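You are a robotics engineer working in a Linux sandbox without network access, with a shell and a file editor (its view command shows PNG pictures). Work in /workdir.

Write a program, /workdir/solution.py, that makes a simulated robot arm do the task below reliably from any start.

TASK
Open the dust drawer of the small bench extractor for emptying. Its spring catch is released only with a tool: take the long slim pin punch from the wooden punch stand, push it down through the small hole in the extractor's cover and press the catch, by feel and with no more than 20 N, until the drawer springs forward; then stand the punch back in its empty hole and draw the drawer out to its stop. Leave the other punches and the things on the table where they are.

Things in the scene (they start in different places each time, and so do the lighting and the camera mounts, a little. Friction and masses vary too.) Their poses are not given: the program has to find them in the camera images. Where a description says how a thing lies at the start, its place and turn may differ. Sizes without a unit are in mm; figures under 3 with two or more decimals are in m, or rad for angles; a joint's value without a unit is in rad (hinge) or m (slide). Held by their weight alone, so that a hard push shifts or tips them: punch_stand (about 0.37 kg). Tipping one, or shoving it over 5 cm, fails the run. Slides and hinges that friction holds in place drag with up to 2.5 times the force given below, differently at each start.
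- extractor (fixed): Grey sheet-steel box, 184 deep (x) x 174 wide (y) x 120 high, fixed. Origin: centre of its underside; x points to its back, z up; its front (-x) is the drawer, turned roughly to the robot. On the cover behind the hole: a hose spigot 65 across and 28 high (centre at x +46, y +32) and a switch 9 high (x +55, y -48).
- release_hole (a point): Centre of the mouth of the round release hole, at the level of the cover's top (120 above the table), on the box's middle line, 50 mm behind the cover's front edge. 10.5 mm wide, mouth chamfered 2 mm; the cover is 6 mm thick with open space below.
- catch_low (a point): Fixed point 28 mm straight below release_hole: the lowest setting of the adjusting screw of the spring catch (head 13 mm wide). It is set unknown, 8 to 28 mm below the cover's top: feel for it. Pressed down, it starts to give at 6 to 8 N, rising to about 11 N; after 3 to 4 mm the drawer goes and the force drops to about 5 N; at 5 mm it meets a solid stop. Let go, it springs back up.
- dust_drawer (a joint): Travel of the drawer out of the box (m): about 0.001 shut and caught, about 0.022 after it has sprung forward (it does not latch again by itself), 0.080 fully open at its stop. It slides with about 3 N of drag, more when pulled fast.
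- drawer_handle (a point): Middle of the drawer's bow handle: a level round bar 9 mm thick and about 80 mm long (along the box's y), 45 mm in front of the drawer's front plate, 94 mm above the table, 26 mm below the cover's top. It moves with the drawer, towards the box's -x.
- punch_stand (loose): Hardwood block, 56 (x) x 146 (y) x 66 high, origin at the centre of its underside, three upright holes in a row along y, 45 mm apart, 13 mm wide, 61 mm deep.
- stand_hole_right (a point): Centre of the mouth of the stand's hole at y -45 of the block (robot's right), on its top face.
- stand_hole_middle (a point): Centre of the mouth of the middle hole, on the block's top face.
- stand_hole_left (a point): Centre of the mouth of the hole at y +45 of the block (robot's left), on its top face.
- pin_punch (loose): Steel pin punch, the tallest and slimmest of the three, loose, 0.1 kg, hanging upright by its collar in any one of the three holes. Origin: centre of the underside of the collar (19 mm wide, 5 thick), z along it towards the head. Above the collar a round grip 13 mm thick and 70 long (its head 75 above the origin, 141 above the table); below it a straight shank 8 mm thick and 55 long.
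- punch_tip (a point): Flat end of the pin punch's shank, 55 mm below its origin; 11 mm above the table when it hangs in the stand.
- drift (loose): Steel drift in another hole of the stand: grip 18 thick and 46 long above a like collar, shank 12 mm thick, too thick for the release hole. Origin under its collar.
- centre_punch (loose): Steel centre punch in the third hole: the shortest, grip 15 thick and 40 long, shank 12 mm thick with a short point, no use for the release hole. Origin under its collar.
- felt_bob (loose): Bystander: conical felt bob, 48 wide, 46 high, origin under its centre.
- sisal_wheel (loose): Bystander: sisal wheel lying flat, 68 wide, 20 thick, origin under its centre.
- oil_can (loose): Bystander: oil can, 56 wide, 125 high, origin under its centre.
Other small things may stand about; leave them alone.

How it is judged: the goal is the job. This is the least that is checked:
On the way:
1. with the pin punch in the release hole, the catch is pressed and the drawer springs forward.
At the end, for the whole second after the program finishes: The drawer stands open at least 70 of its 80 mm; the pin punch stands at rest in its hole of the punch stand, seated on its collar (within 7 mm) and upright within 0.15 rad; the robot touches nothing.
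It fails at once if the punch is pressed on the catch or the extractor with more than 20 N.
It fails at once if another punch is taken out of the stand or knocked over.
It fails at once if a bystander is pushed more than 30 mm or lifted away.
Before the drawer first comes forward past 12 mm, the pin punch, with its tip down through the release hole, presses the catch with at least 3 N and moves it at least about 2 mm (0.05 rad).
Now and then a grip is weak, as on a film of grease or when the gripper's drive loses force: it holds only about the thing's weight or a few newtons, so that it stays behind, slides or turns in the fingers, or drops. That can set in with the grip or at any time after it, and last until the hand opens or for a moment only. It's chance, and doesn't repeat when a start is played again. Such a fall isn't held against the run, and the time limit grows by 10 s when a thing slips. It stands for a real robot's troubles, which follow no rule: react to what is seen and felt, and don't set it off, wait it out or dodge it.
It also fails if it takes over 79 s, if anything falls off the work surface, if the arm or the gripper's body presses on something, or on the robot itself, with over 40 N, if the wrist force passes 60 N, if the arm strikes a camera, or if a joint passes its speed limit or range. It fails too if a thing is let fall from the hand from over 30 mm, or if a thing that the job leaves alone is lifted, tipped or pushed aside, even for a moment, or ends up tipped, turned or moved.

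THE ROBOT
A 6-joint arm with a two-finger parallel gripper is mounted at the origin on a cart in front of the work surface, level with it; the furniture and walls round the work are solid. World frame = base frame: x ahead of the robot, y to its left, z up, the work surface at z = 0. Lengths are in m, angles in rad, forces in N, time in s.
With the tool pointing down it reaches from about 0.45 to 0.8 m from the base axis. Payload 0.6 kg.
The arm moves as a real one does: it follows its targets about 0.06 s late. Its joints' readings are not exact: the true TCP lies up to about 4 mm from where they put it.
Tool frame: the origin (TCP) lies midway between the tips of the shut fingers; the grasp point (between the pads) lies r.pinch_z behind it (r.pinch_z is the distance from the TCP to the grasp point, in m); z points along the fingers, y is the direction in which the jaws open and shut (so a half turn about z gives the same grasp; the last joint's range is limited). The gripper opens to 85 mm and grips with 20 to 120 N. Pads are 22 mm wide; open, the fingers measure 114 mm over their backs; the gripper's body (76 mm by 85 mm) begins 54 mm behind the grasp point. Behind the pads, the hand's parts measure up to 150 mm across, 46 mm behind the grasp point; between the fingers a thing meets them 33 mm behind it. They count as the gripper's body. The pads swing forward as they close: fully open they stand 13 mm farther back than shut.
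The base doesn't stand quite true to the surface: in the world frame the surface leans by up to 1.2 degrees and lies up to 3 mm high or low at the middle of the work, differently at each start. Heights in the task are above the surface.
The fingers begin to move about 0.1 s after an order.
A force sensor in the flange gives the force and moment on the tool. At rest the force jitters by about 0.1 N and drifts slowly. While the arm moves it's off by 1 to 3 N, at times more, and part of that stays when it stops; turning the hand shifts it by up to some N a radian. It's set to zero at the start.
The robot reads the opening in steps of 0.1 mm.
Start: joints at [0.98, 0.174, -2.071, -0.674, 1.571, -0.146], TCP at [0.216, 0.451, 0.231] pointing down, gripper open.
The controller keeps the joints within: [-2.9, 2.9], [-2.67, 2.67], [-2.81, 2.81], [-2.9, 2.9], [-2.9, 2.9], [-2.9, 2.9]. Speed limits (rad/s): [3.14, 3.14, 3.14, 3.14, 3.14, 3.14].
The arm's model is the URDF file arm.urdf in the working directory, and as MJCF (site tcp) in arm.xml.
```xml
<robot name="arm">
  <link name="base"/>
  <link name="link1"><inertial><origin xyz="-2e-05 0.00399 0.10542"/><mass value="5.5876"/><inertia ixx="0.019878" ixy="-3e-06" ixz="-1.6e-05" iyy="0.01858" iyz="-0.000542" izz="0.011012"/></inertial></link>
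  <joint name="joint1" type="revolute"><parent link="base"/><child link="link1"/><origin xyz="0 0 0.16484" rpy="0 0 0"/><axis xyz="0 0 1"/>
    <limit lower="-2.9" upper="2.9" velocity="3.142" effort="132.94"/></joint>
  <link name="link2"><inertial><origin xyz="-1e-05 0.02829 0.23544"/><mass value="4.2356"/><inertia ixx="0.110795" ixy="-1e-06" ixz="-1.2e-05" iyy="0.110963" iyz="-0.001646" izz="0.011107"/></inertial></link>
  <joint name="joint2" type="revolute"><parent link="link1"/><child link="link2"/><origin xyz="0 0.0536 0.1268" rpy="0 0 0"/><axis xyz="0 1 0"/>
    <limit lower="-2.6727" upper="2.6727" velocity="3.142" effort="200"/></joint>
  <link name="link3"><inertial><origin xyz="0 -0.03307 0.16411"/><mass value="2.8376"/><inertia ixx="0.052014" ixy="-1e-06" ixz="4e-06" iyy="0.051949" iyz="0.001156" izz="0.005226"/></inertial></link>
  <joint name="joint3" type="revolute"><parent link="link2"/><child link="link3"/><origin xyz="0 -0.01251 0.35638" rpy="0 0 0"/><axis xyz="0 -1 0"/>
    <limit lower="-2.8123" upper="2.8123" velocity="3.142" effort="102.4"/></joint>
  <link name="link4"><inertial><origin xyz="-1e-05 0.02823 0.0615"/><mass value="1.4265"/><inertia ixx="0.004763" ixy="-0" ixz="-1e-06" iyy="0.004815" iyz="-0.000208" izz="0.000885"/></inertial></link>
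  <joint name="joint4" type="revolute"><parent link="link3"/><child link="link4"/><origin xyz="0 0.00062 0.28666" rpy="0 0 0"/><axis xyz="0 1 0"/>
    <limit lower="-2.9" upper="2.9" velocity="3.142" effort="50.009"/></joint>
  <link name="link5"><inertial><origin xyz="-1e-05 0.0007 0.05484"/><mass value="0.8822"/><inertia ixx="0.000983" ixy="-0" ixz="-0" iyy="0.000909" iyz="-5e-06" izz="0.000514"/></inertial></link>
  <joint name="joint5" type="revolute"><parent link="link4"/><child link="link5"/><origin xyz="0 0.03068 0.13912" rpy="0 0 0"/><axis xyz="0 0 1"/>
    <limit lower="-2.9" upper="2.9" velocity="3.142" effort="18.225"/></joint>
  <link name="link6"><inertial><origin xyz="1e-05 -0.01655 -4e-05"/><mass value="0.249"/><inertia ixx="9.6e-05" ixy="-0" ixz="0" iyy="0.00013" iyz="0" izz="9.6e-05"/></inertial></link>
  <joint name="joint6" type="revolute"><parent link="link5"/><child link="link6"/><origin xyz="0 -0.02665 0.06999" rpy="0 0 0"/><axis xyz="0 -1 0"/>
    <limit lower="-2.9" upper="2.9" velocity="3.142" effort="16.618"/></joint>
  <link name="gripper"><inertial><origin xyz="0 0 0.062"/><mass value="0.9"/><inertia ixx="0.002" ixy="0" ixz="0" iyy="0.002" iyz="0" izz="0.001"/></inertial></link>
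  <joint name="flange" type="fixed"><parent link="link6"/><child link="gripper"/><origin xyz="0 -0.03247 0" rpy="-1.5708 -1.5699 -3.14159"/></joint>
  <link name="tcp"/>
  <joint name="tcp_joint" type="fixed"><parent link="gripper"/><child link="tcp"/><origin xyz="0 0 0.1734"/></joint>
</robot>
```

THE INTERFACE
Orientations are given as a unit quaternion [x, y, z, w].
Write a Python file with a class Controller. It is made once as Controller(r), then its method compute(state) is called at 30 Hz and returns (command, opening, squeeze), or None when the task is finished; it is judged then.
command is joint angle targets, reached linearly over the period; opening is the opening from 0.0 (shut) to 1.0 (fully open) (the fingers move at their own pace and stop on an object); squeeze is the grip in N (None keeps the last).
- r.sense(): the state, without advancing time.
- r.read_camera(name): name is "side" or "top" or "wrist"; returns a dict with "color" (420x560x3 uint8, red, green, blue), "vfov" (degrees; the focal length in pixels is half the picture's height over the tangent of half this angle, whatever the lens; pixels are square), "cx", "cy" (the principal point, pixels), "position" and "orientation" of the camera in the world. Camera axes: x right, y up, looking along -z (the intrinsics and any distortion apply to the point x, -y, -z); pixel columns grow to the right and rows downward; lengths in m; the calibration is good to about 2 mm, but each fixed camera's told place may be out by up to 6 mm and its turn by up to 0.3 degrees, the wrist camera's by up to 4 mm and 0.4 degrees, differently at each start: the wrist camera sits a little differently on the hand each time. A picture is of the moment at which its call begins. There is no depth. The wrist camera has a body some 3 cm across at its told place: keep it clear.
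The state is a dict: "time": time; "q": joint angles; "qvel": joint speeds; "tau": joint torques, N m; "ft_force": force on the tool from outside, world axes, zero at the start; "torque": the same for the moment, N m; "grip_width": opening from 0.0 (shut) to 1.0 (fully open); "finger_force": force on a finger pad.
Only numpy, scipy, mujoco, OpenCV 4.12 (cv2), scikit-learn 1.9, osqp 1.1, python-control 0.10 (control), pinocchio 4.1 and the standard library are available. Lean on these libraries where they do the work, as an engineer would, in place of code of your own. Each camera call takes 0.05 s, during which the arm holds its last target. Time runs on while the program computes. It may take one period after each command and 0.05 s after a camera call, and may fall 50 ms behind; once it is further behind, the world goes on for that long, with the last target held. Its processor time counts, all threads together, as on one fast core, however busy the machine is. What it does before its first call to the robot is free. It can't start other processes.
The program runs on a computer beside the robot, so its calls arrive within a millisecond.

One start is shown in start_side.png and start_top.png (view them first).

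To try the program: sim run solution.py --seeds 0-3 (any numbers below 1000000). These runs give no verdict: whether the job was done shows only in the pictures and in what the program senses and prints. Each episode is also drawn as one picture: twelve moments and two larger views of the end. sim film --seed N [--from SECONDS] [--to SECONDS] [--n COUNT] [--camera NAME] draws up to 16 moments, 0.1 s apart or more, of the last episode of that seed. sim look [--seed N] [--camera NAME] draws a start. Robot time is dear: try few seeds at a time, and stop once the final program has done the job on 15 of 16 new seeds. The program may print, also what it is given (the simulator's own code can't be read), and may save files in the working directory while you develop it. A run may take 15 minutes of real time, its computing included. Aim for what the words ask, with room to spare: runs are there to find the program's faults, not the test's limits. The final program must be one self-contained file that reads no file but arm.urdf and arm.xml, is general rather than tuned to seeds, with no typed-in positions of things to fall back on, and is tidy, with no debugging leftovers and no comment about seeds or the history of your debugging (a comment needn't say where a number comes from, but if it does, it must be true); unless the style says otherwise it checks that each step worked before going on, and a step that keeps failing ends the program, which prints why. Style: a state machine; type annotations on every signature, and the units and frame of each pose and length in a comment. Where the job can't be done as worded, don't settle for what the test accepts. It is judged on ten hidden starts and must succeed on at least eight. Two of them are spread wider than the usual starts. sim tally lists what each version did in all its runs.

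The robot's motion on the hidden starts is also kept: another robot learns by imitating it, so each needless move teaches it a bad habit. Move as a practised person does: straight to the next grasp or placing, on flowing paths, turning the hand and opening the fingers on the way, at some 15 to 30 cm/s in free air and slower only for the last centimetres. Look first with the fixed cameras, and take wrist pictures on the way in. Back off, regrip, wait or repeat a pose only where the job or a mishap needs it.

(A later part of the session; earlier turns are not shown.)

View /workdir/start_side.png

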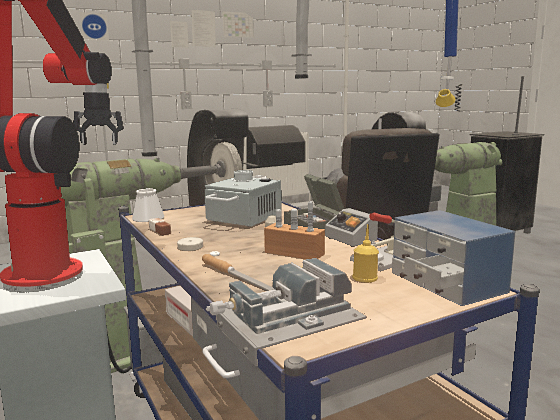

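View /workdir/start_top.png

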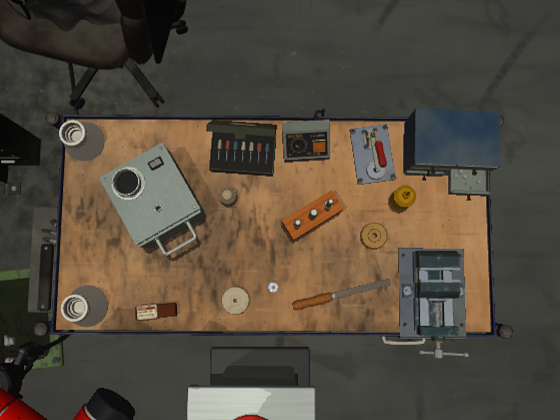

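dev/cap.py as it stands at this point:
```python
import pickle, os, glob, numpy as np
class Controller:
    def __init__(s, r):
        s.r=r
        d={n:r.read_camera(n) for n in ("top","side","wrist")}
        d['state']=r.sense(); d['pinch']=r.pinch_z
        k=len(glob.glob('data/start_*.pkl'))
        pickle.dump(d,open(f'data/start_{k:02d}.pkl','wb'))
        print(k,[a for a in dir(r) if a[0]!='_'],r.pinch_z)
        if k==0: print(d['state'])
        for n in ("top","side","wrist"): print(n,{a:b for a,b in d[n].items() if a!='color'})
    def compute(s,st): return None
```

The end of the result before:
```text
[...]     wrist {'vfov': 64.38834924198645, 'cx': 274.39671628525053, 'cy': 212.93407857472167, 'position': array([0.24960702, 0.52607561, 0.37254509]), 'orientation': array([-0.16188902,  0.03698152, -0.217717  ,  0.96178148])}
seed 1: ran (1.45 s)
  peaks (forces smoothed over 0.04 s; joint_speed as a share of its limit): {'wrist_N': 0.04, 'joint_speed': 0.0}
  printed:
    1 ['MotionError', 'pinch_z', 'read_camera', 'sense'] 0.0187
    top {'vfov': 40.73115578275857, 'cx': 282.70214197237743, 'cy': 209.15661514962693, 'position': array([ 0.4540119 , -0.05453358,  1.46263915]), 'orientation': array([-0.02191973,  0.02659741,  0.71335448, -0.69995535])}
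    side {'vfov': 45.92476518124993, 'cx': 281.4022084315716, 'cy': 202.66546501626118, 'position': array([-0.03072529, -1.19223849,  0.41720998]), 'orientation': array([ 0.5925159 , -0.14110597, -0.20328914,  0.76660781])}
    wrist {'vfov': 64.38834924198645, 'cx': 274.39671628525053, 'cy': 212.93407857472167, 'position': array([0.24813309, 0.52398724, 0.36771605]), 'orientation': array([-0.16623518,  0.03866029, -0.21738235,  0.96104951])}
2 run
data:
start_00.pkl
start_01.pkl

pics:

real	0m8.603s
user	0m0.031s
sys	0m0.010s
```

```bash
cd /workdir; sim run dev/cap.py --seeds 2-23 | grep -c ran; cat > dev/mont.py <<'E'
import pickle,cv2,numpy as np,glob
fs=sorted(glob.glob('data/start_*.pkl'))
D=[pickle.load(open(f,'rb')) for f in fs]
for j in range(2):
  ims=[cv2.resize(d['top']['color'][90:350,40:520],None,fx=1.35,fy=1.35,interpolation=cv2.INTER_CUBIC) for d in D[12*j:12*j+12]]
  cv2.imwrite(f'dev/m{j}.png',np.vstack([np.hstack(ims[i:i+3]) for i in range(0,12,3)])[...,::-1])
ims=[d['side']['color'] for d in D[:6]]+[d['wrist']['color'] for d in D[:3]]
cv2.imwrite(f'dev/m2.png',np.vstack([np.hstack(ims[i:i+3]) for i in range(0,9,3)])[...,::-1])
E
python dev/mont.py; ls pics
```

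View /workdir/dev/m0.png

View /workdir/dev/m1.png

View /workdir/dev/m2.png

```text
22
```

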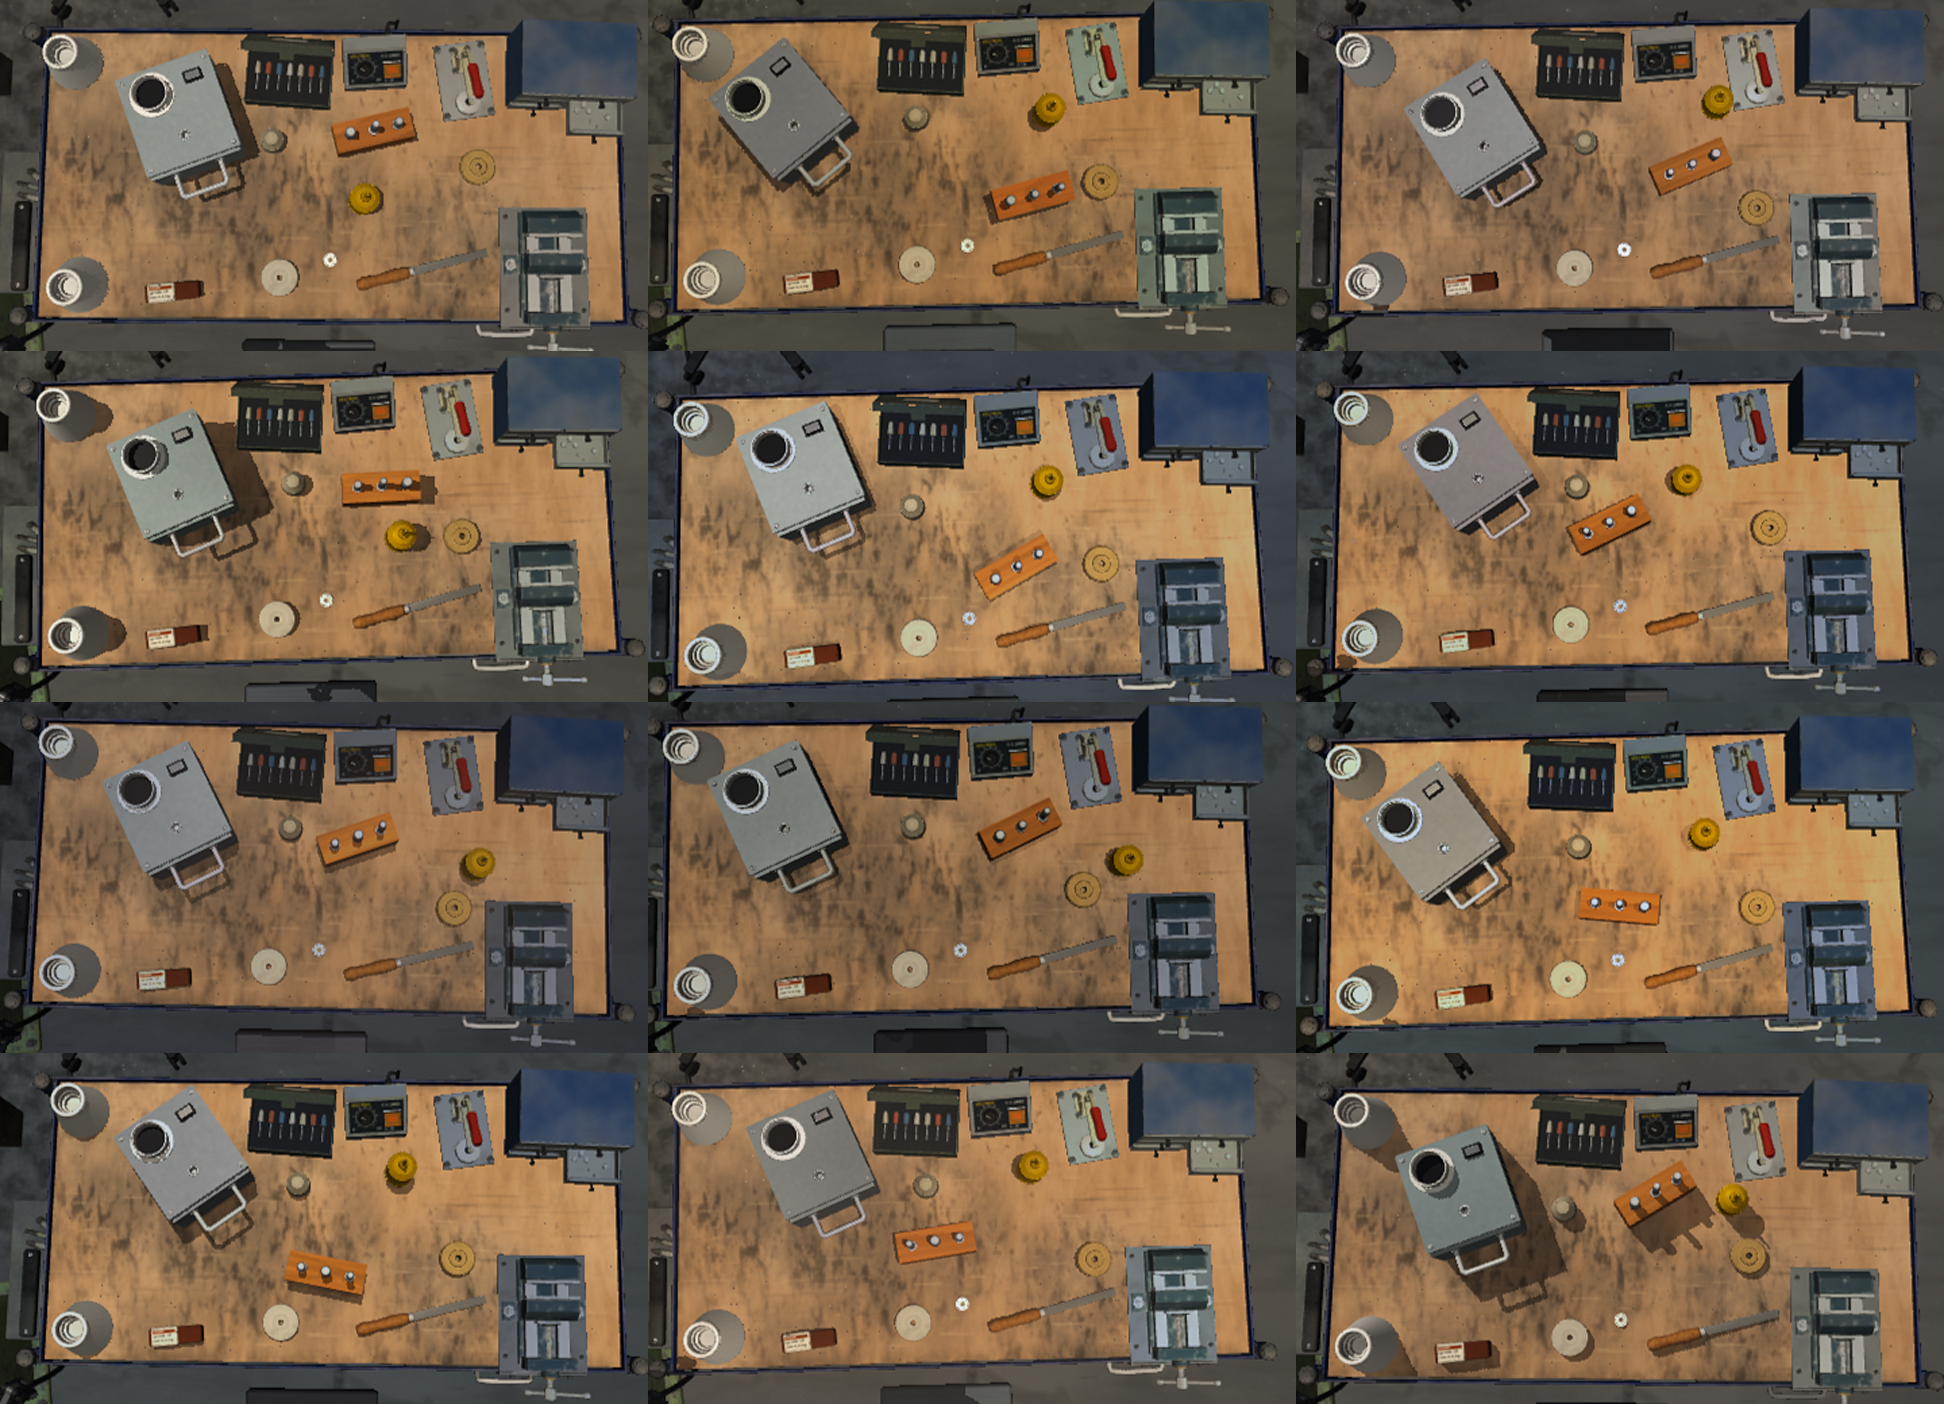

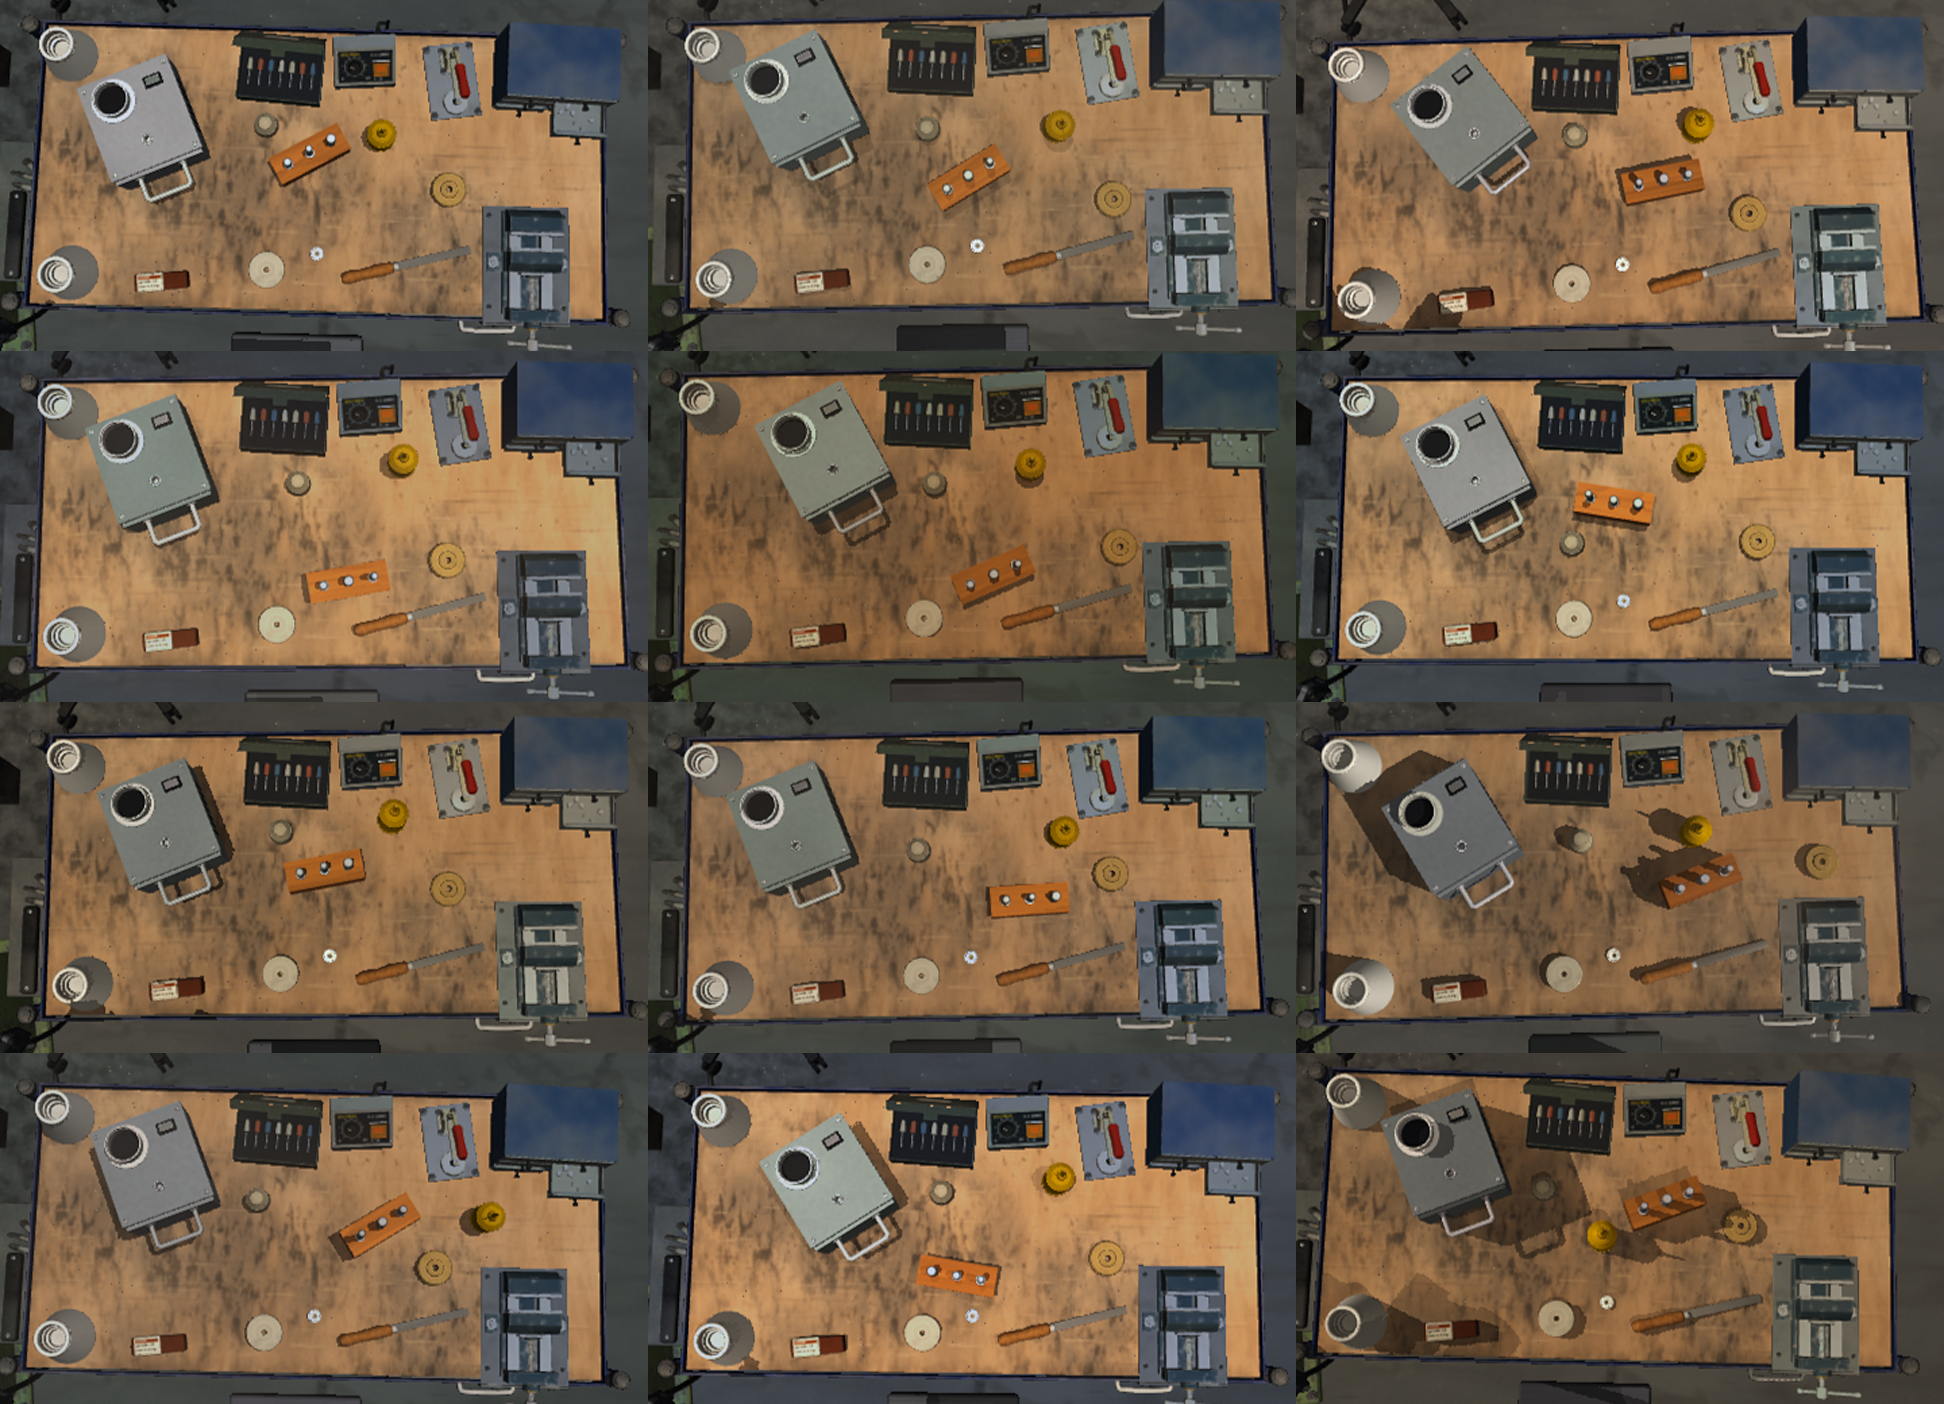

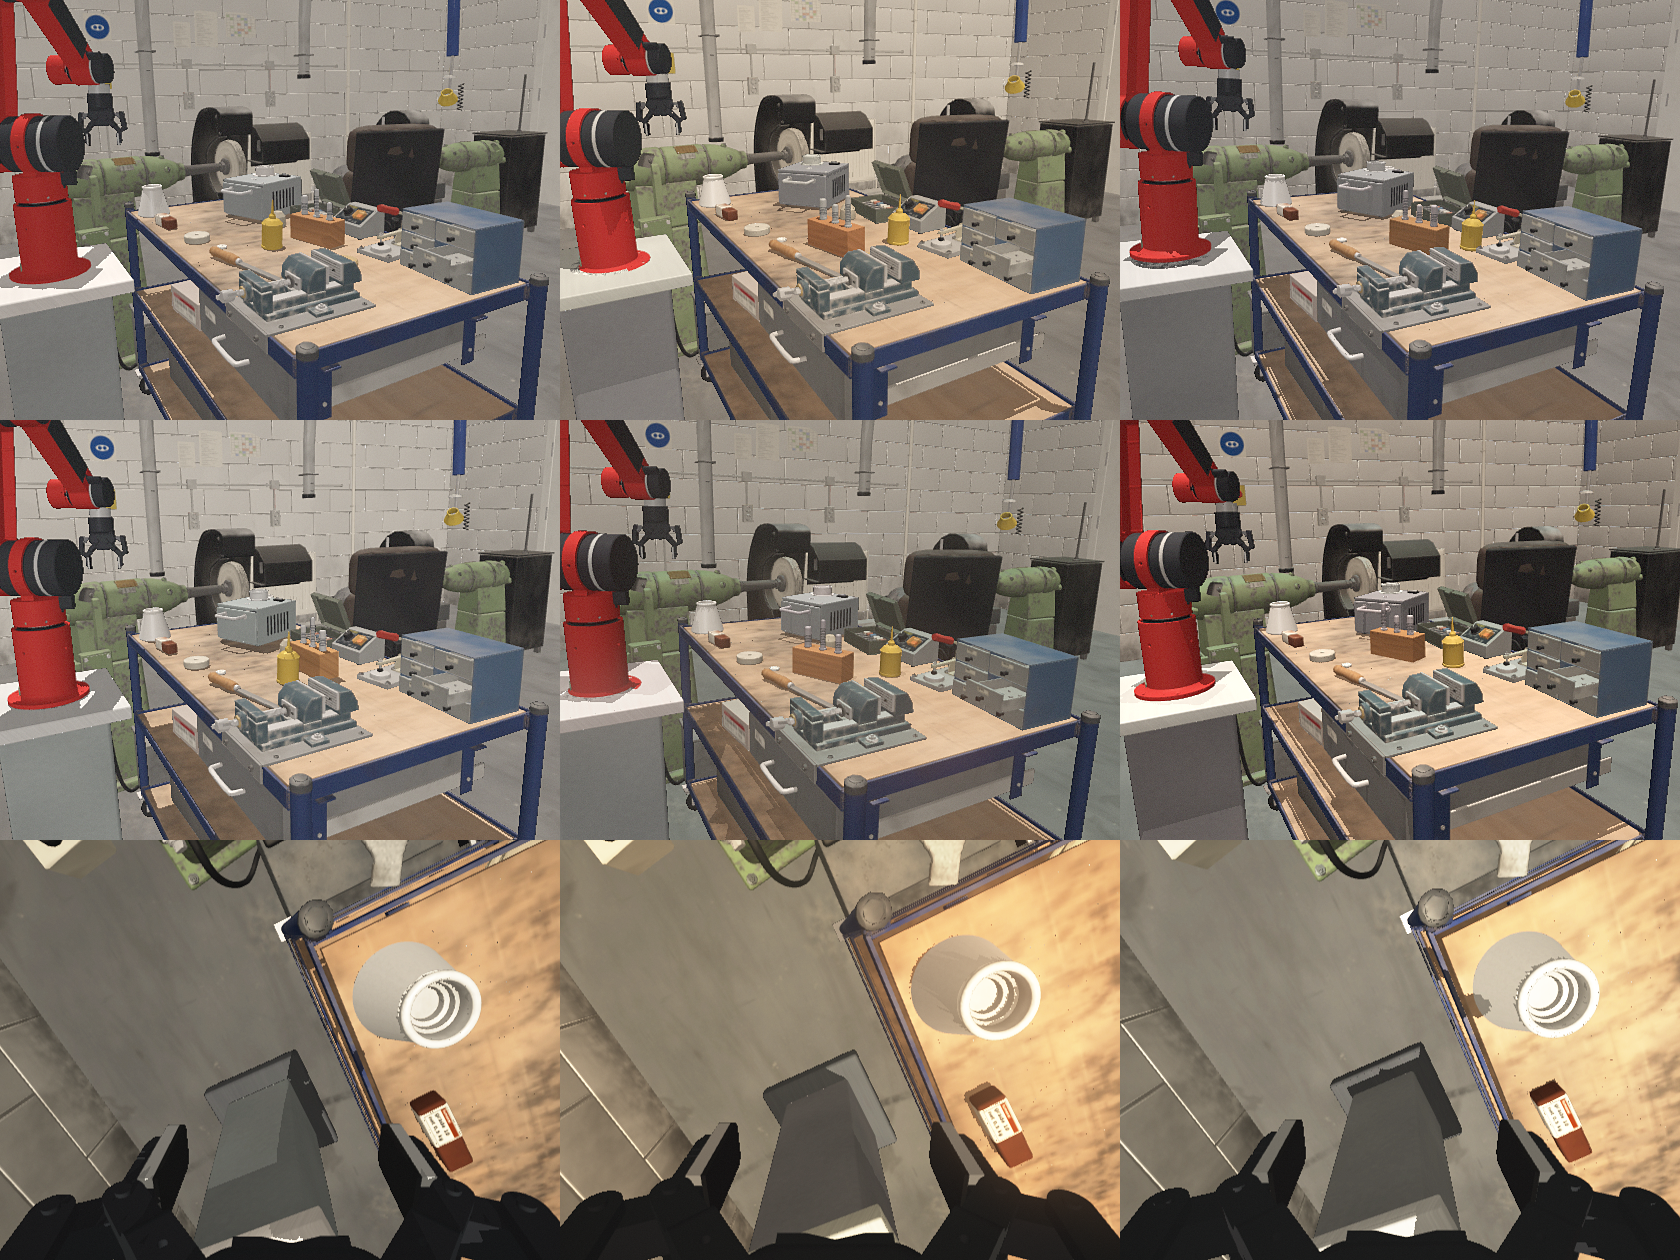

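```bash
cd /workdir; cat > dev/k.py <<'E'
import pickle,cv2,numpy as np,glob,mujoco
from scipy.spatial.transform import Rotation as Ro
np.set_printoptions(precision=4,suppress=True,linewidth=160)
m=mujoco.MjModel.from_xml_path('arm.xml');dd=mujoco.MjData(m)
def fk(q):
    dd.qpos[:]=q;mujoco.mj_kinematics(m,dd);return dd.site_xpos[0].copy(),dd.site_xmat[0].reshape(3,3).copy()
D=[pickle.load(open(f,'rb')) for f in sorted(glob.glob('data/start_*.pkl'))]
if __name__=='__main__':
  print(fk(D[0]['state']['q']))
  A=[]
  for d in D:
    p,R=fk(d['state']['q']);w=d['wrist']
    a=np.r_[1000*R.T@(w['position']-p),Ro.from_matrix(R.T@Ro.from_quat(w['orientation']).as_matrix()@np.diag([1,-1,-1])).as_euler('ZXY',degrees=True)];A.append(a)
    print(a,w['vfov'],w['cx'],d['state']['q'])
  print(np.mean(A,0),np.std(A,0))
  ims=[cv2.resize(d['wrist']['color'][260:420,100:460],None,fx=2.5,fy=2.5,interpolation=cv2.INTER_NEAREST) for d in D[:6]]
  im=np.vstack([np.hstack(ims[i:i+2]) for i in range(0,6,2)])
  cv2.imwrite('dev/m0.png',(255*(im[...,::-1]/255.)**.6).astype(np.uint8))
E
python dev/k.py; MUJOCO_GL=osmesa python -c "
import mujoco
m=mujoco.MjModel.from_xml_path('arm.xml');mujoco.Renderer(m)" 2>&1 | tail -1; python -c "import matplotlib"
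```

View /workdir/dev/m0.png

```text
(array([0.2149, 0.4502, 0.2302]), array([[ 0.4311,  0.9023, -0.0029],
       [ 0.9023, -0.4311, -0.0042],
       [-0.005 , -0.0008, -1.    ]]))
[  82.7491   -1.526  -142.7449   89.9791  -18.8286    0.0072] 64.38834924198645 274.39671628525053 [ 0.9797  0.1737 -2.0708 -0.6687  1.5708 -0.1462]
[  82.7463   -1.5222 -142.727    89.9794  -18.8304    0.0072] 64.38834924198645 274.39671628525053 [ 0.9799  0.1737 -2.0801 -0.6685  1.5708 -0.1462]
[  82.6896   -1.5284 -142.5246   89.9786  -18.8558    0.0032] 64.38834924198645 274.39671628525053 [ 0.9796  0.1797 -2.0801 -0.6684  1.5708 -0.1462]
[  82.7527   -1.5218 -142.7343   89.9795  -18.8289    0.0074] 64.38834924198645 274.39671628525053 [ 0.9797  0.1797 -2.0708 -0.6687  1.5708 -0.1462]
[  82.7463   -1.5264 -142.7394   89.9792  -18.8286    0.0071] 64.38834924198645 274.39671628525053 [ 0.9798  0.1737 -2.0708 -0.6686  1.5708 -0.1462]
[  82.7512   -1.52   -142.7277   89.9796  -18.8301    0.0075] 64.38834924198645 274.39671628525053 [ 0.9798  0.1737 -2.08   -0.6685  1.5708 -0.1462]
[  82.7483   -1.5252 -142.7419   89.9792  -18.8286    0.0075] 64.38834924198645 274.39671628525053 [ 0.9798  0.1796 -2.0708 -0.6686  1.5708 -0.1462]
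[  82.7431   -1.5234 -142.7263   89.9793  -18.8303    0.0072] 64.38834924198645 274.39671628525053 [ 0.9797  0.1737 -2.08   -0.6686  1.5708 -0.1462]
[  82.6932   -1.5286 -142.5156   89.9783  -18.8559    0.0034] 64.38834924198645 274.39671628525053 [ 0.9798  0.1796 -2.0802 -0.6684  1.5708 -0.1462]
[  82.6916   -1.5314 -142.5212   89.978   -18.8555    0.0032] 64.38834924198645 274.39671628525053 [ 0.9798  0.1795 -2.0802 -0.6684  1.5708 -0.1462]
[  82.7496   -1.5263 -142.7455   89.9791  -18.8283    0.0074] 64.38834924198645 274.39671628525053 [ 0.9799  0.1796 -2.0708 -0.6686  1.5709 -0.1462]
[  82.75     -1.5235 -142.7344   89.9793  -18.8286    0.0072] 64.38834924198645 274.39671628525053 [ 0.9796  0.1797 -2.0708 -0.6686  1.5708 -0.1462]
[  82.7526   -1.5274 -142.7415   89.979   -18.8287    0.0073] 64.38834924198645 274.39671628525053 [ 0.9796  0.1737 -2.0708 -0.6686  1.5707 -0.1462]
[  82.7498   -1.5196 -142.7218   89.9795  -18.8306    0.0072] 64.38834924198645 274.39671628525053 [ 0.9798  0.1737 -2.0801 -0.6685  1.5708 -0.1462]
[  82.6924   -1.5286 -142.5228   89.9783  -18.8559    0.0032] 64.38834924198645 274.39671628525053 [ 0.9796  0.1796 -2.0802 -0.6684  1.5708 -0.1462]
[  82.7515   -1.5246 -142.7443   89.9792  -18.8284    0.0075] 64.38834924198645 274.39671628525053 [ 0.9797  0.1797 -2.0708 -0.6687  1.5708 -0.1462]
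[  82.7516   -1.5223 -142.7234   89.9793  -18.8303    0.0073] 64.38834924198645 274.39671628525053 [ 0.9797  0.1737 -2.08   -0.6685  1.5708 -0.1462]
[  82.6914   -1.5308 -142.5186   89.978   -18.8557    0.0032] 64.38834924198645 274.39671628525053 [ 0.9797  0.1796 -2.0802 -0.6684  1.5708 -0.1462]
[  82.7541   -1.5226 -142.7407   89.9795  -18.8284    0.0075] 64.38834924198645 274.39671628525053 [ 0.9796  0.1797 -2.0708 -0.6687  1.5708 -0.1462]
[  82.6965   -1.5301 -142.5206   89.9781  -18.8558    0.0032] 64.38834924198645 274.39671628525053 [ 0.9796  0.1797 -2.0801 -0.6684  1.5708 -0.1462]
[  82.7497   -1.5263 -142.7432   89.9791  -18.8284    0.0072] 64.38834924198645 274.39671628525053 [ 0.9796  0.1737 -2.0708 -0.6686  1.5707 -0.1462]
[  82.75     -1.5267 -142.7359   89.9789  -18.8286    0.0072] 64.38834924198645 274.39671628525053 [ 0.9798  0.1737 -2.0708 -0.6686  1.5708 -0.1462]
[  82.748    -1.5218 -142.7391   89.9795  -18.8286    0.0075] 64.38834924198645 274.39671628525053 [ 0.9798  0.1796 -2.0708 -0.6686  1.5708 -0.1462]
[  82.6926   -1.5298 -142.5176   89.9782  -18.8559    0.0033] 64.38834924198645 274.39671628525053 [ 0.9796  0.1796 -2.0802 -0.6684  1.5708 -0.1462]
[  82.733    -1.5256 -142.673    89.979   -18.8369    0.0061] [0.0261 0.0034 0.0983 0.0005 0.0122 0.0019]
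AttributeError: 'NoneType' object has no attribute 'glGetError'
```

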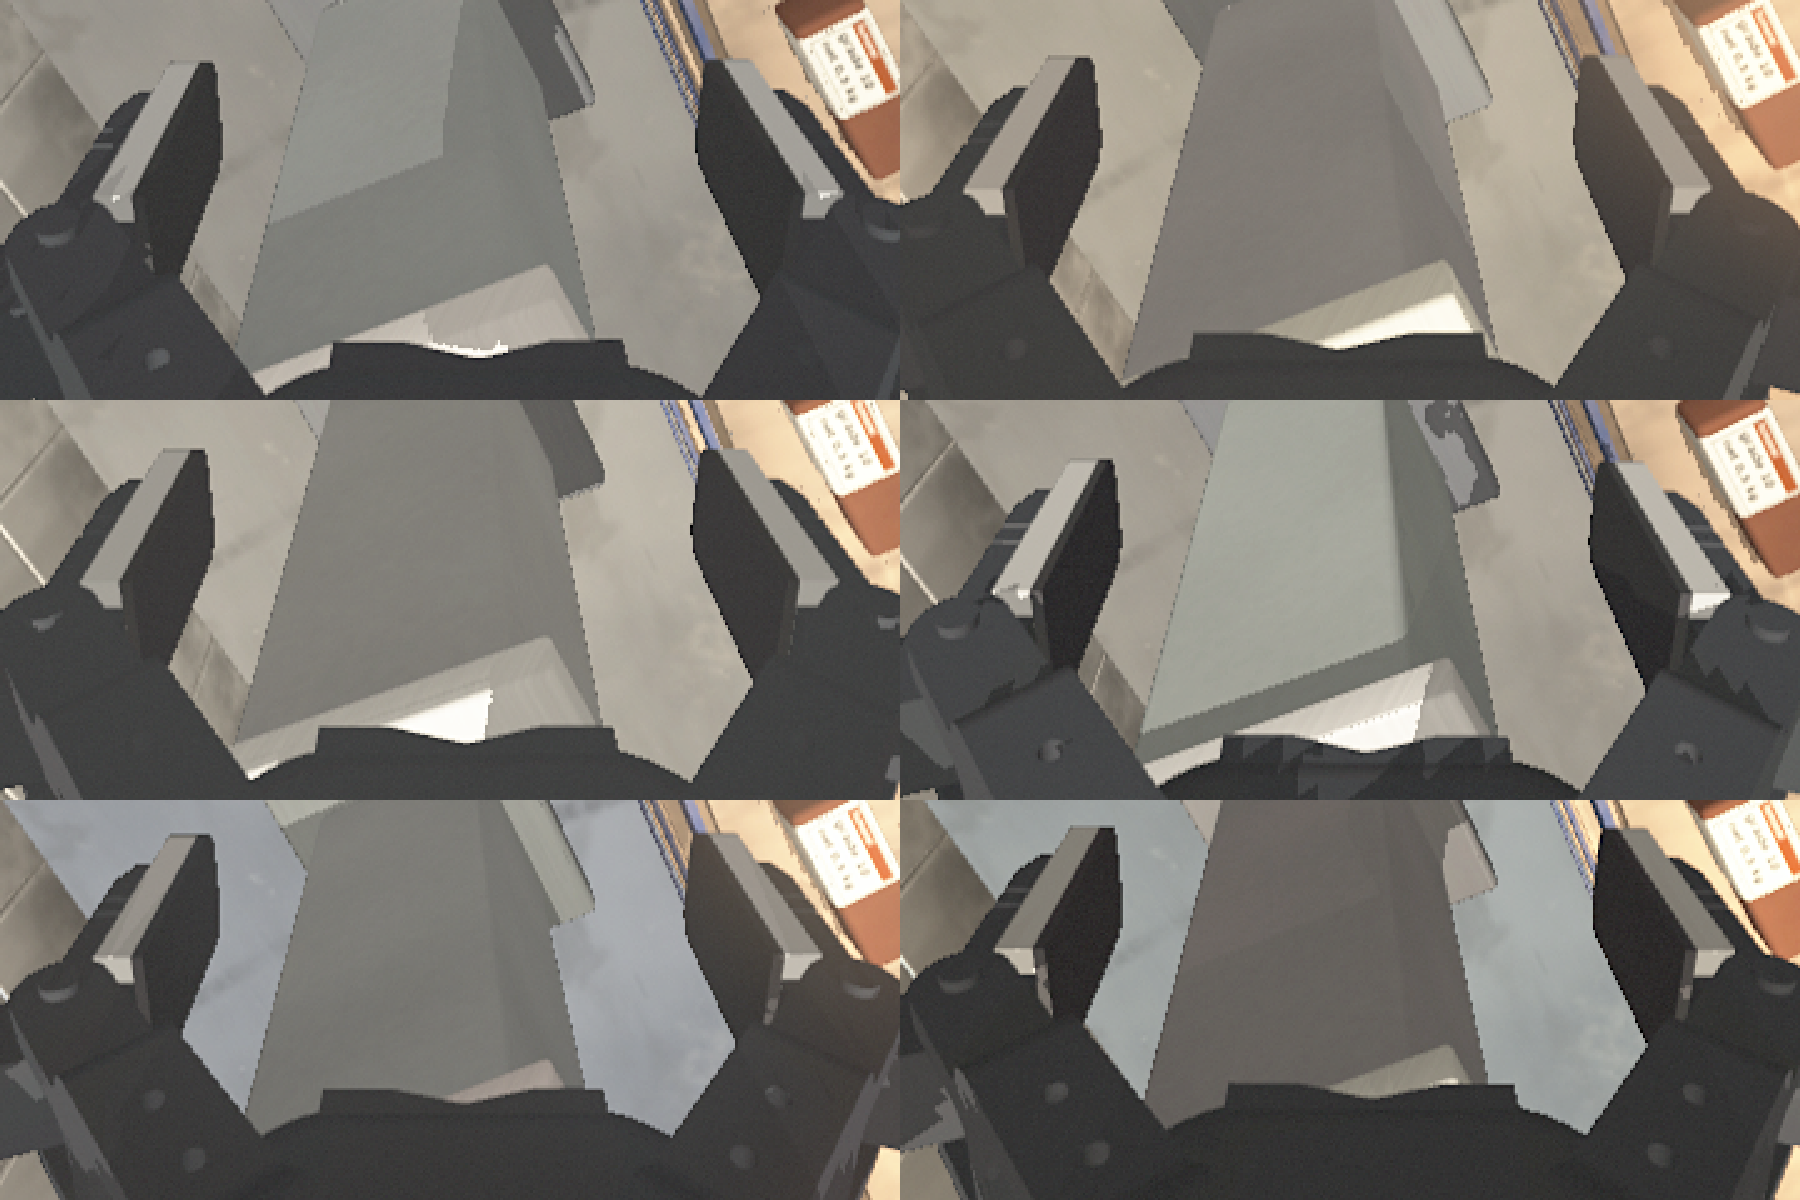

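```bash
cd /workdir; cat > dev/top.py <<'E'
import sys,time; sys.path.insert(0,'dev')
from k import *
def proj(c,P):
    R=Ro.from_quat(c['orientation']).as_matrix()@np.diag([1,-1,-1]);f=210/np.tan(np.radians(c['vfov'])/2)
    X=(P-c['position'])@R
    return X[...,:2]/X[...,2:]*f+[c['cx'],c['cy']]
def rect(c,z,x0,y0,nx,ny,s):
    X,Y=np.meshgrid(x0+s*np.arange(nx),y0+s*np.arange(ny))
    uv=proj(c,np.stack([X,Y,0*X+z],-1)).astype(np.float32)
    return cv2.remap(c['color'],uv[...,0],uv[...,1],cv2.INTER_LINEAR)
if __name__=='__main__':
  rows=[]
  for i in (0,5,8,11,16,20,23):
    im=rect(D[i]['top'],.1,.28,-.55,200,370,.003).transpose(1,0,2)[::-1,::-1]
    L=np.log(im.astype(np.float32)+6)
    a=L[...,0]-L[...,1];b=L[...,0]-L[...,2];c=a-0.5*(L[...,1]-L[...,2])
    g=lambda x,s:np.repeat(np.clip(x*s+50,0,255).astype(np.uint8)[...,None],3,2)
    rows.append(np.hstack([im,g(a,250),g(b,130),g(c,400)]))
  cv2.imwrite('dev/m0.png',np.vstack(rows)[...,::-1])
E
python dev/top.py
```

View /workdir/dev/m0.png

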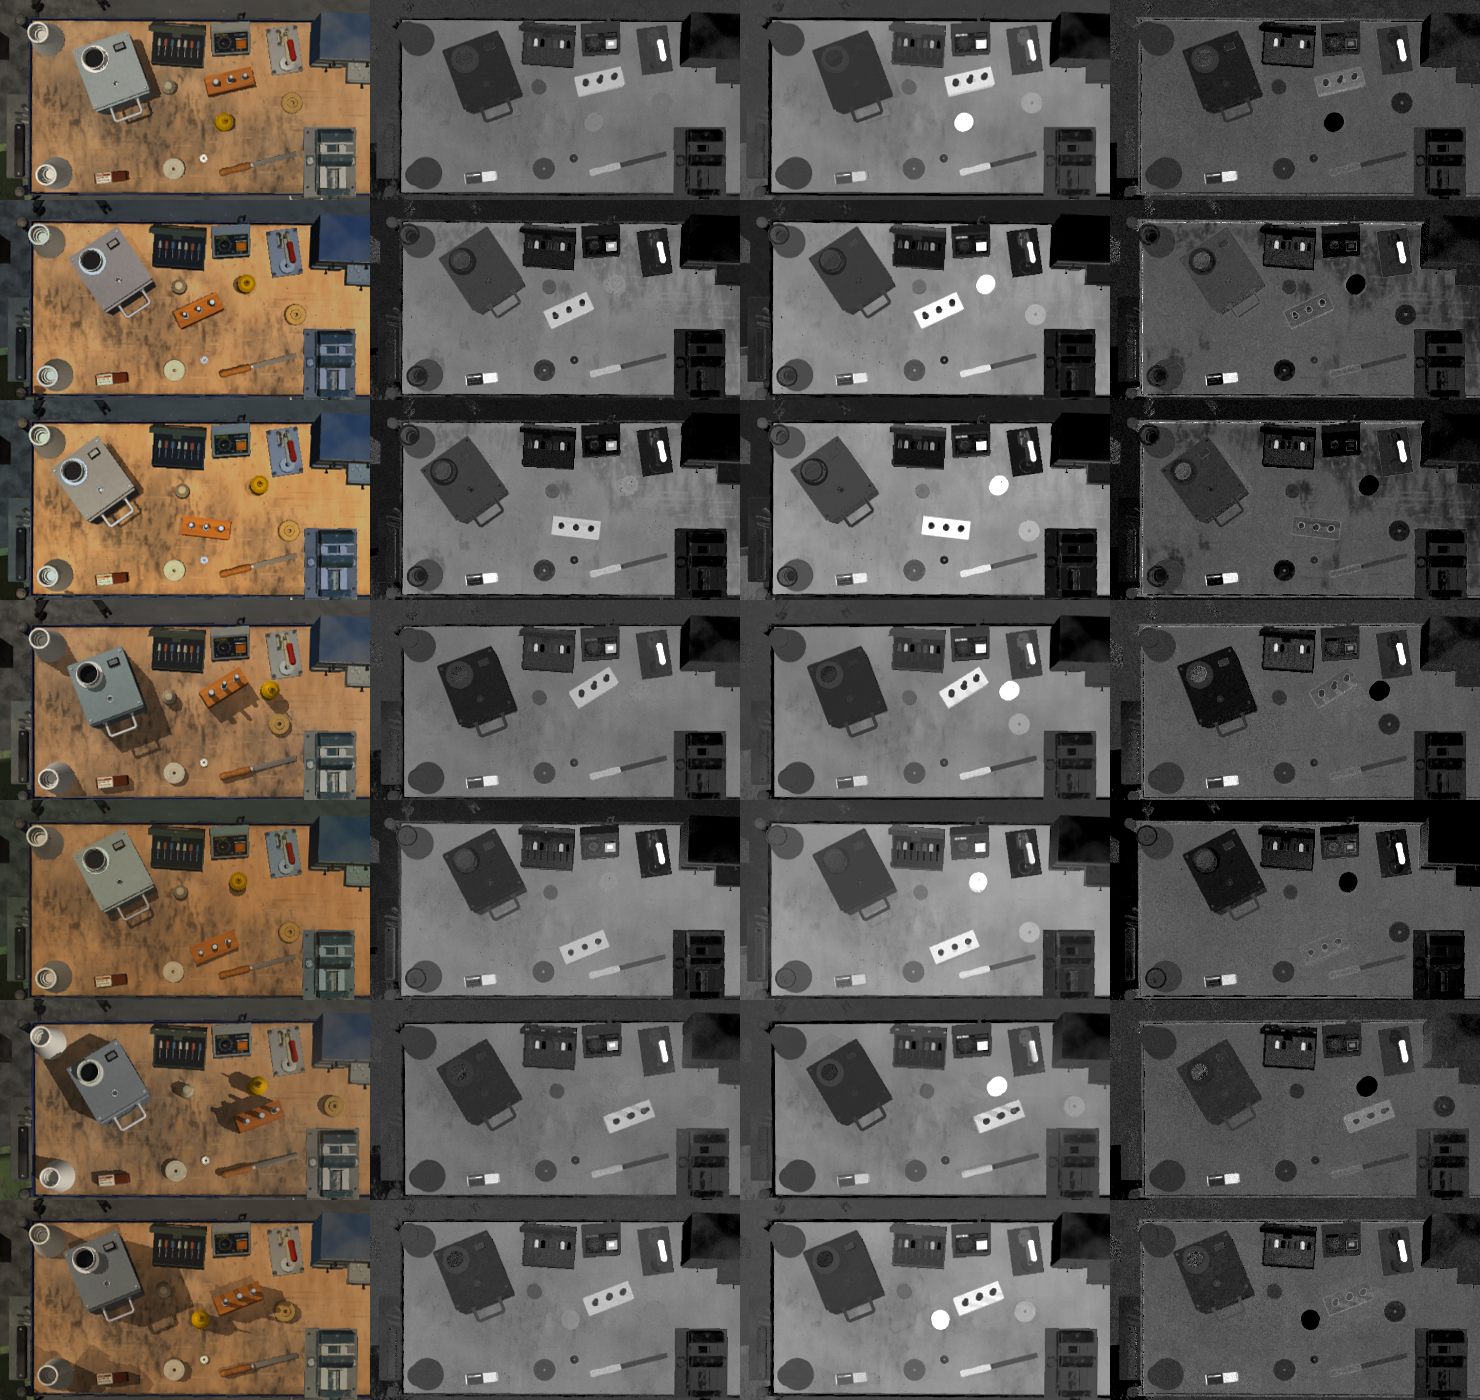

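```bash
cd /workdir; cat > dev/coarse.py <<'E'
import sys,time; sys.path.insert(0,'dev')
import cv2,numpy as np
from scipy.spatial.transform import Rotation as Ro
def proj(c,P):
    R=Ro.from_quat(c['orientation']).as_matrix()@np.diag([1,-1,-1]);f=210/np.tan(np.radians(c['vfov'])/2)
    X=(P-c['position'])@R
    return X[...,:2]/X[...,2:]*f+[c['cx'],c['cy']]
S=.004
def plan(c,img,z):
    X,Y=np.meshgrid(.2+S*np.arange(180),-.6+S*np.arange(300),indexing='ij')
    uv=proj(c,np.stack([X,Y,0*X+z],-1)).astype(np.float32)
    return cv2.remap(cv2.GaussianBlur(img,(0,0),.7),uv[...,0],uv[...,1],cv2.INTER_LINEAR)
def search(maps,tmpl,half,yaws):
    g=S*np.arange(-half,half+1);X,Y=np.meshgrid(g,g,indexing='ij');best=(-9,)
    for a in yaws:
        x=np.cos(a)*X+np.sin(a)*Y;y=-np.sin(a)*X+np.cos(a)*Y
        sc=sum(cv2.matchTemplate(m,t.astype(np.float32),cv2.TM_CCORR) for m,t in zip(maps,tmpl(x,y)))
        i,j=np.unravel_index(sc.argmax(),sc.shape)
        if sc[i,j]>best[0]:best=(sc[i,j],.2+S*(i+half),-.6+S*(j+half),a)
    return best
def con(a,b): return a/a.sum()-b/b.sum()
def ts(x,y):
    d=np.maximum(abs(x)-.028,abs(y)-.073);return [con(d<0,(d>0)&(d<.014))]
def tb(x,y):
    d=np.maximum(abs(x)-.092,abs(y)-.087);r=np.hypot(x-.046,y-.032)
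    return [con((d>0)&(d<.014),(d<0)&(d>-.014)),.1*con((r>.036)&(r<.05),r<.02)]
def find(c):
    L=np.log(c['color'].astype(np.float32)+6);a=L[...,0]-L[...,1]
    s=search([plan(c,a,.06)],ts,24,np.radians(np.arange(-90,90,5)))
    b=search([plan(c,a,.12),plan(c,L[...,1],.148)],tb,38,np.radians(np.arange(-60,90,5)))
    return s,b
if __name__=='__main__':
    from k import D
    for d in D:
        t=time.time();s,b=find(d['top']);print(np.round(s,3),np.round(b,3),time.time()-t)
E
python dev/coarse.py
cat > dev/survey.py <<'E'
import sys; sys.path.insert(0,'dev')
import pickle,glob,numpy as np,mujoco
from coarse import *
m=mujoco.MjModel.from_xml_path('arm.xml');dd=mujoco.MjData(m)
def fk(q):
    dd.qpos[:]=q;mujoco.mj_kinematics(m,dd);mujoco.mj_comPos(m,dd);return dd.site_xpos[0].copy(),dd.site_xmat[0].reshape(3,3).copy()
def ik(q,p,a):
    R=np.array([[np.cos(a),np.sin(a),0],[np.sin(a),-np.cos(a),0],[0,0,-1]]);J=np.zeros((6,6));q=q.copy()
    for i in range(4):
        p0,R0=fk(q);mujoco.mj_jacSite(m,dd,J[:3],J[3:],0)
        q+=np.linalg.solve(J,np.r_[p-p0,Ro.from_matrix(R@R0.T).as_rotvec()])
    return q
class Controller:
    def __init__(s,r):
        s.r=r;s.log=dict(pics=[],st=[]);s.g=s.run()
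    def pic(s,n,tag):
        st=s.r.sense();c=s.r.read_camera(n);c.update(st=st,tag=tag,name=n);s.log['pics'].append(c);return c
    def go(s,x,T,pics=()):
        x0=s.x.copy();n=int(T*30)
        for i in range(1,n+1):
            u=i/n;s.x=x0+(np.array(x)-x0)*u**3*(10-15*u+6*u*u);s.q=ik(s.q,s.x[:3],s.x[3]);yield
            if i in [int(n*k) for k in pics]:s.pic('wrist','move')
    def run(s):
        s.q=s.r.sense()['q'];p,R=fk(s.q);s.x=np.r_[p,np.arctan2(R[1,0],R[0,0])];s.o=1.
        st,b=find(s.pic('top','start'));s.pic('side','start');s.pic('wrist','start');s.log['coarse']=(st,b)
        a=st[3]+np.pi/2
        yield from s.go([st[1],st[2],.22,a],2.8,(.2,.35,.5,.65,.8))
        s.pic('wrist','s0');s.o=.5
        yield from s.go([st[1],st[2],.165,a],.7)
        yield from s.go(s.x,.3);s.pic('wrist','s1')
        yield from s.go([st[1],st[2],.25,a],.7)
        h=np.array(b[1:3])-.042*np.array([np.cos(b[3]),np.sin(b[3])])
        yield from s.go([*h,.235,a],1.8,(.75,))
        yield from s.go(s.x,.3);s.pic('wrist','b0');s.pic('top','b0');s.pic('side','b0')
        h=np.array(b[1:3])-.14*np.array([np.cos(b[3]),np.sin(b[3])])
        yield from s.go([*h,.16,b[3]+np.pi/2],1.)
        yield from s.go(s.x,.3);s.pic('wrist','h0')
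        pickle.dump(s.log,open(f"data/sv_{len(glob.glob('data/sv_*')):02d}.pkl",'wb'))
    def compute(s,st):
        try: next(s.g)
        except StopIteration: return None
        s.log['st'].append((st,s.q.copy()));return s.q,s.o,None
E
sim run dev/survey.py --seeds 0-1
```

```text
[ 0.279  0.76  -0.34   1.047] [0.317 0.668 0.22  0.349] 0.0727548599243164
[ 0.289  0.752 -0.332  0.96 ] [0.329 0.648 0.284 0.698] 0.06762862205505371
[ 0.274  0.756 -0.344  0.96 ] [0.266 0.624 0.212 0.524] 0.06716489791870117
[ 0.281  0.764 -0.34   1.047] [0.312 0.644 0.224 0.436] 0.06407594680786133
[ 0.281  0.756 -0.34   1.047] [0.326 0.672 0.236 0.349] 0.06627941131591797
[ 0.274  0.76  -0.344  0.96 ] [0.291 0.668 0.224 0.611] 0.06798696517944336
[ 0.211  0.764 -0.348  0.873] [0.3   0.656 0.224 0.524] 0.06638884544372559
[ 0.293  0.768 -0.344  1.047] [0.296 0.664 0.268 0.436] 0.06607556343078613
[ 0.286  0.768 -0.348  1.047] [0.302 0.64  0.276 0.611] 0.0656290054321289
[ 0.281  0.764 -0.34   0.873] [0.302 0.68  0.224 0.611] 0.06355023384094238
[ 0.278  0.756 -0.336  0.96 ] [0.294 0.68  0.216 0.436] 0.06470179557800293
[ 0.279  0.752 -0.34   1.047] [0.386 0.62  0.236 0.349] 0.06494283676147461
[ 0.281  0.756 -0.336  0.96 ] [0.306 0.636 0.276 0.436] 0.06568527221679688
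[ 0.21   0.76  -0.34   0.873] [0.274 0.68  0.268 0.436] 0.0664205551147461
[ 0.284  0.756 -0.332  0.96 ] [0.33  0.664 0.236 0.698] 0.06825399398803711
[ 0.206  0.756 -0.34   0.873] [0.28  0.664 0.268 0.349] 0.07043576240539551
[ 0.247  0.764 -0.348  0.96 ] [0.313 0.668 0.216 0.436] 0.06951284408569336
[ 0.284  0.76  -0.348  0.96 ] [0.307 0.652 0.228 0.436] 0.07098197937011719
[ 0.276  0.756 -0.332  0.96 ] [0.317 0.648 0.26  0.436] 0.07128047943115234
[ 0.289  0.76  -0.332  0.96 ] [0.287 0.648 0.28  0.349] 0.06908035278320312
[0.199 0.788 0.176 0.   ] [0.313 0.632 0.232 0.524] 0.06845760345458984
[ 0.259  0.764 -0.336  0.873] [0.244 0.676 0.256 0.349] 0.06872344017028809
[ 0.284  0.76  -0.344  1.047] [0.358 0.644 0.216 0.611] 0.06885409355163574
[ 0.292  0.756 -0.344  0.96 ] [0.332 0.664 0.244 0.436] 0.07027292251586914
seed 0: stopped at 4.83 s: joint 3 passed its speed limit (4.83 s)
  peaks (forces smoothed over 0.04 s; joint_speed as a share of its limit): {'wrist_N': 15.27, 'joint_speed': 1.38}
seed 1: ran (9.95 s)
  peaks (forces smoothed over 0.04 s; joint_speed as a share of its limit): {'wrist_N': 15.06, 'joint_speed': 0.7}
seed 0 drawn, picture: /workdir/pics/film_26_0.png
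seed 1 drawn, picture: /workdir/pics/film_26_1.png
2 run
```

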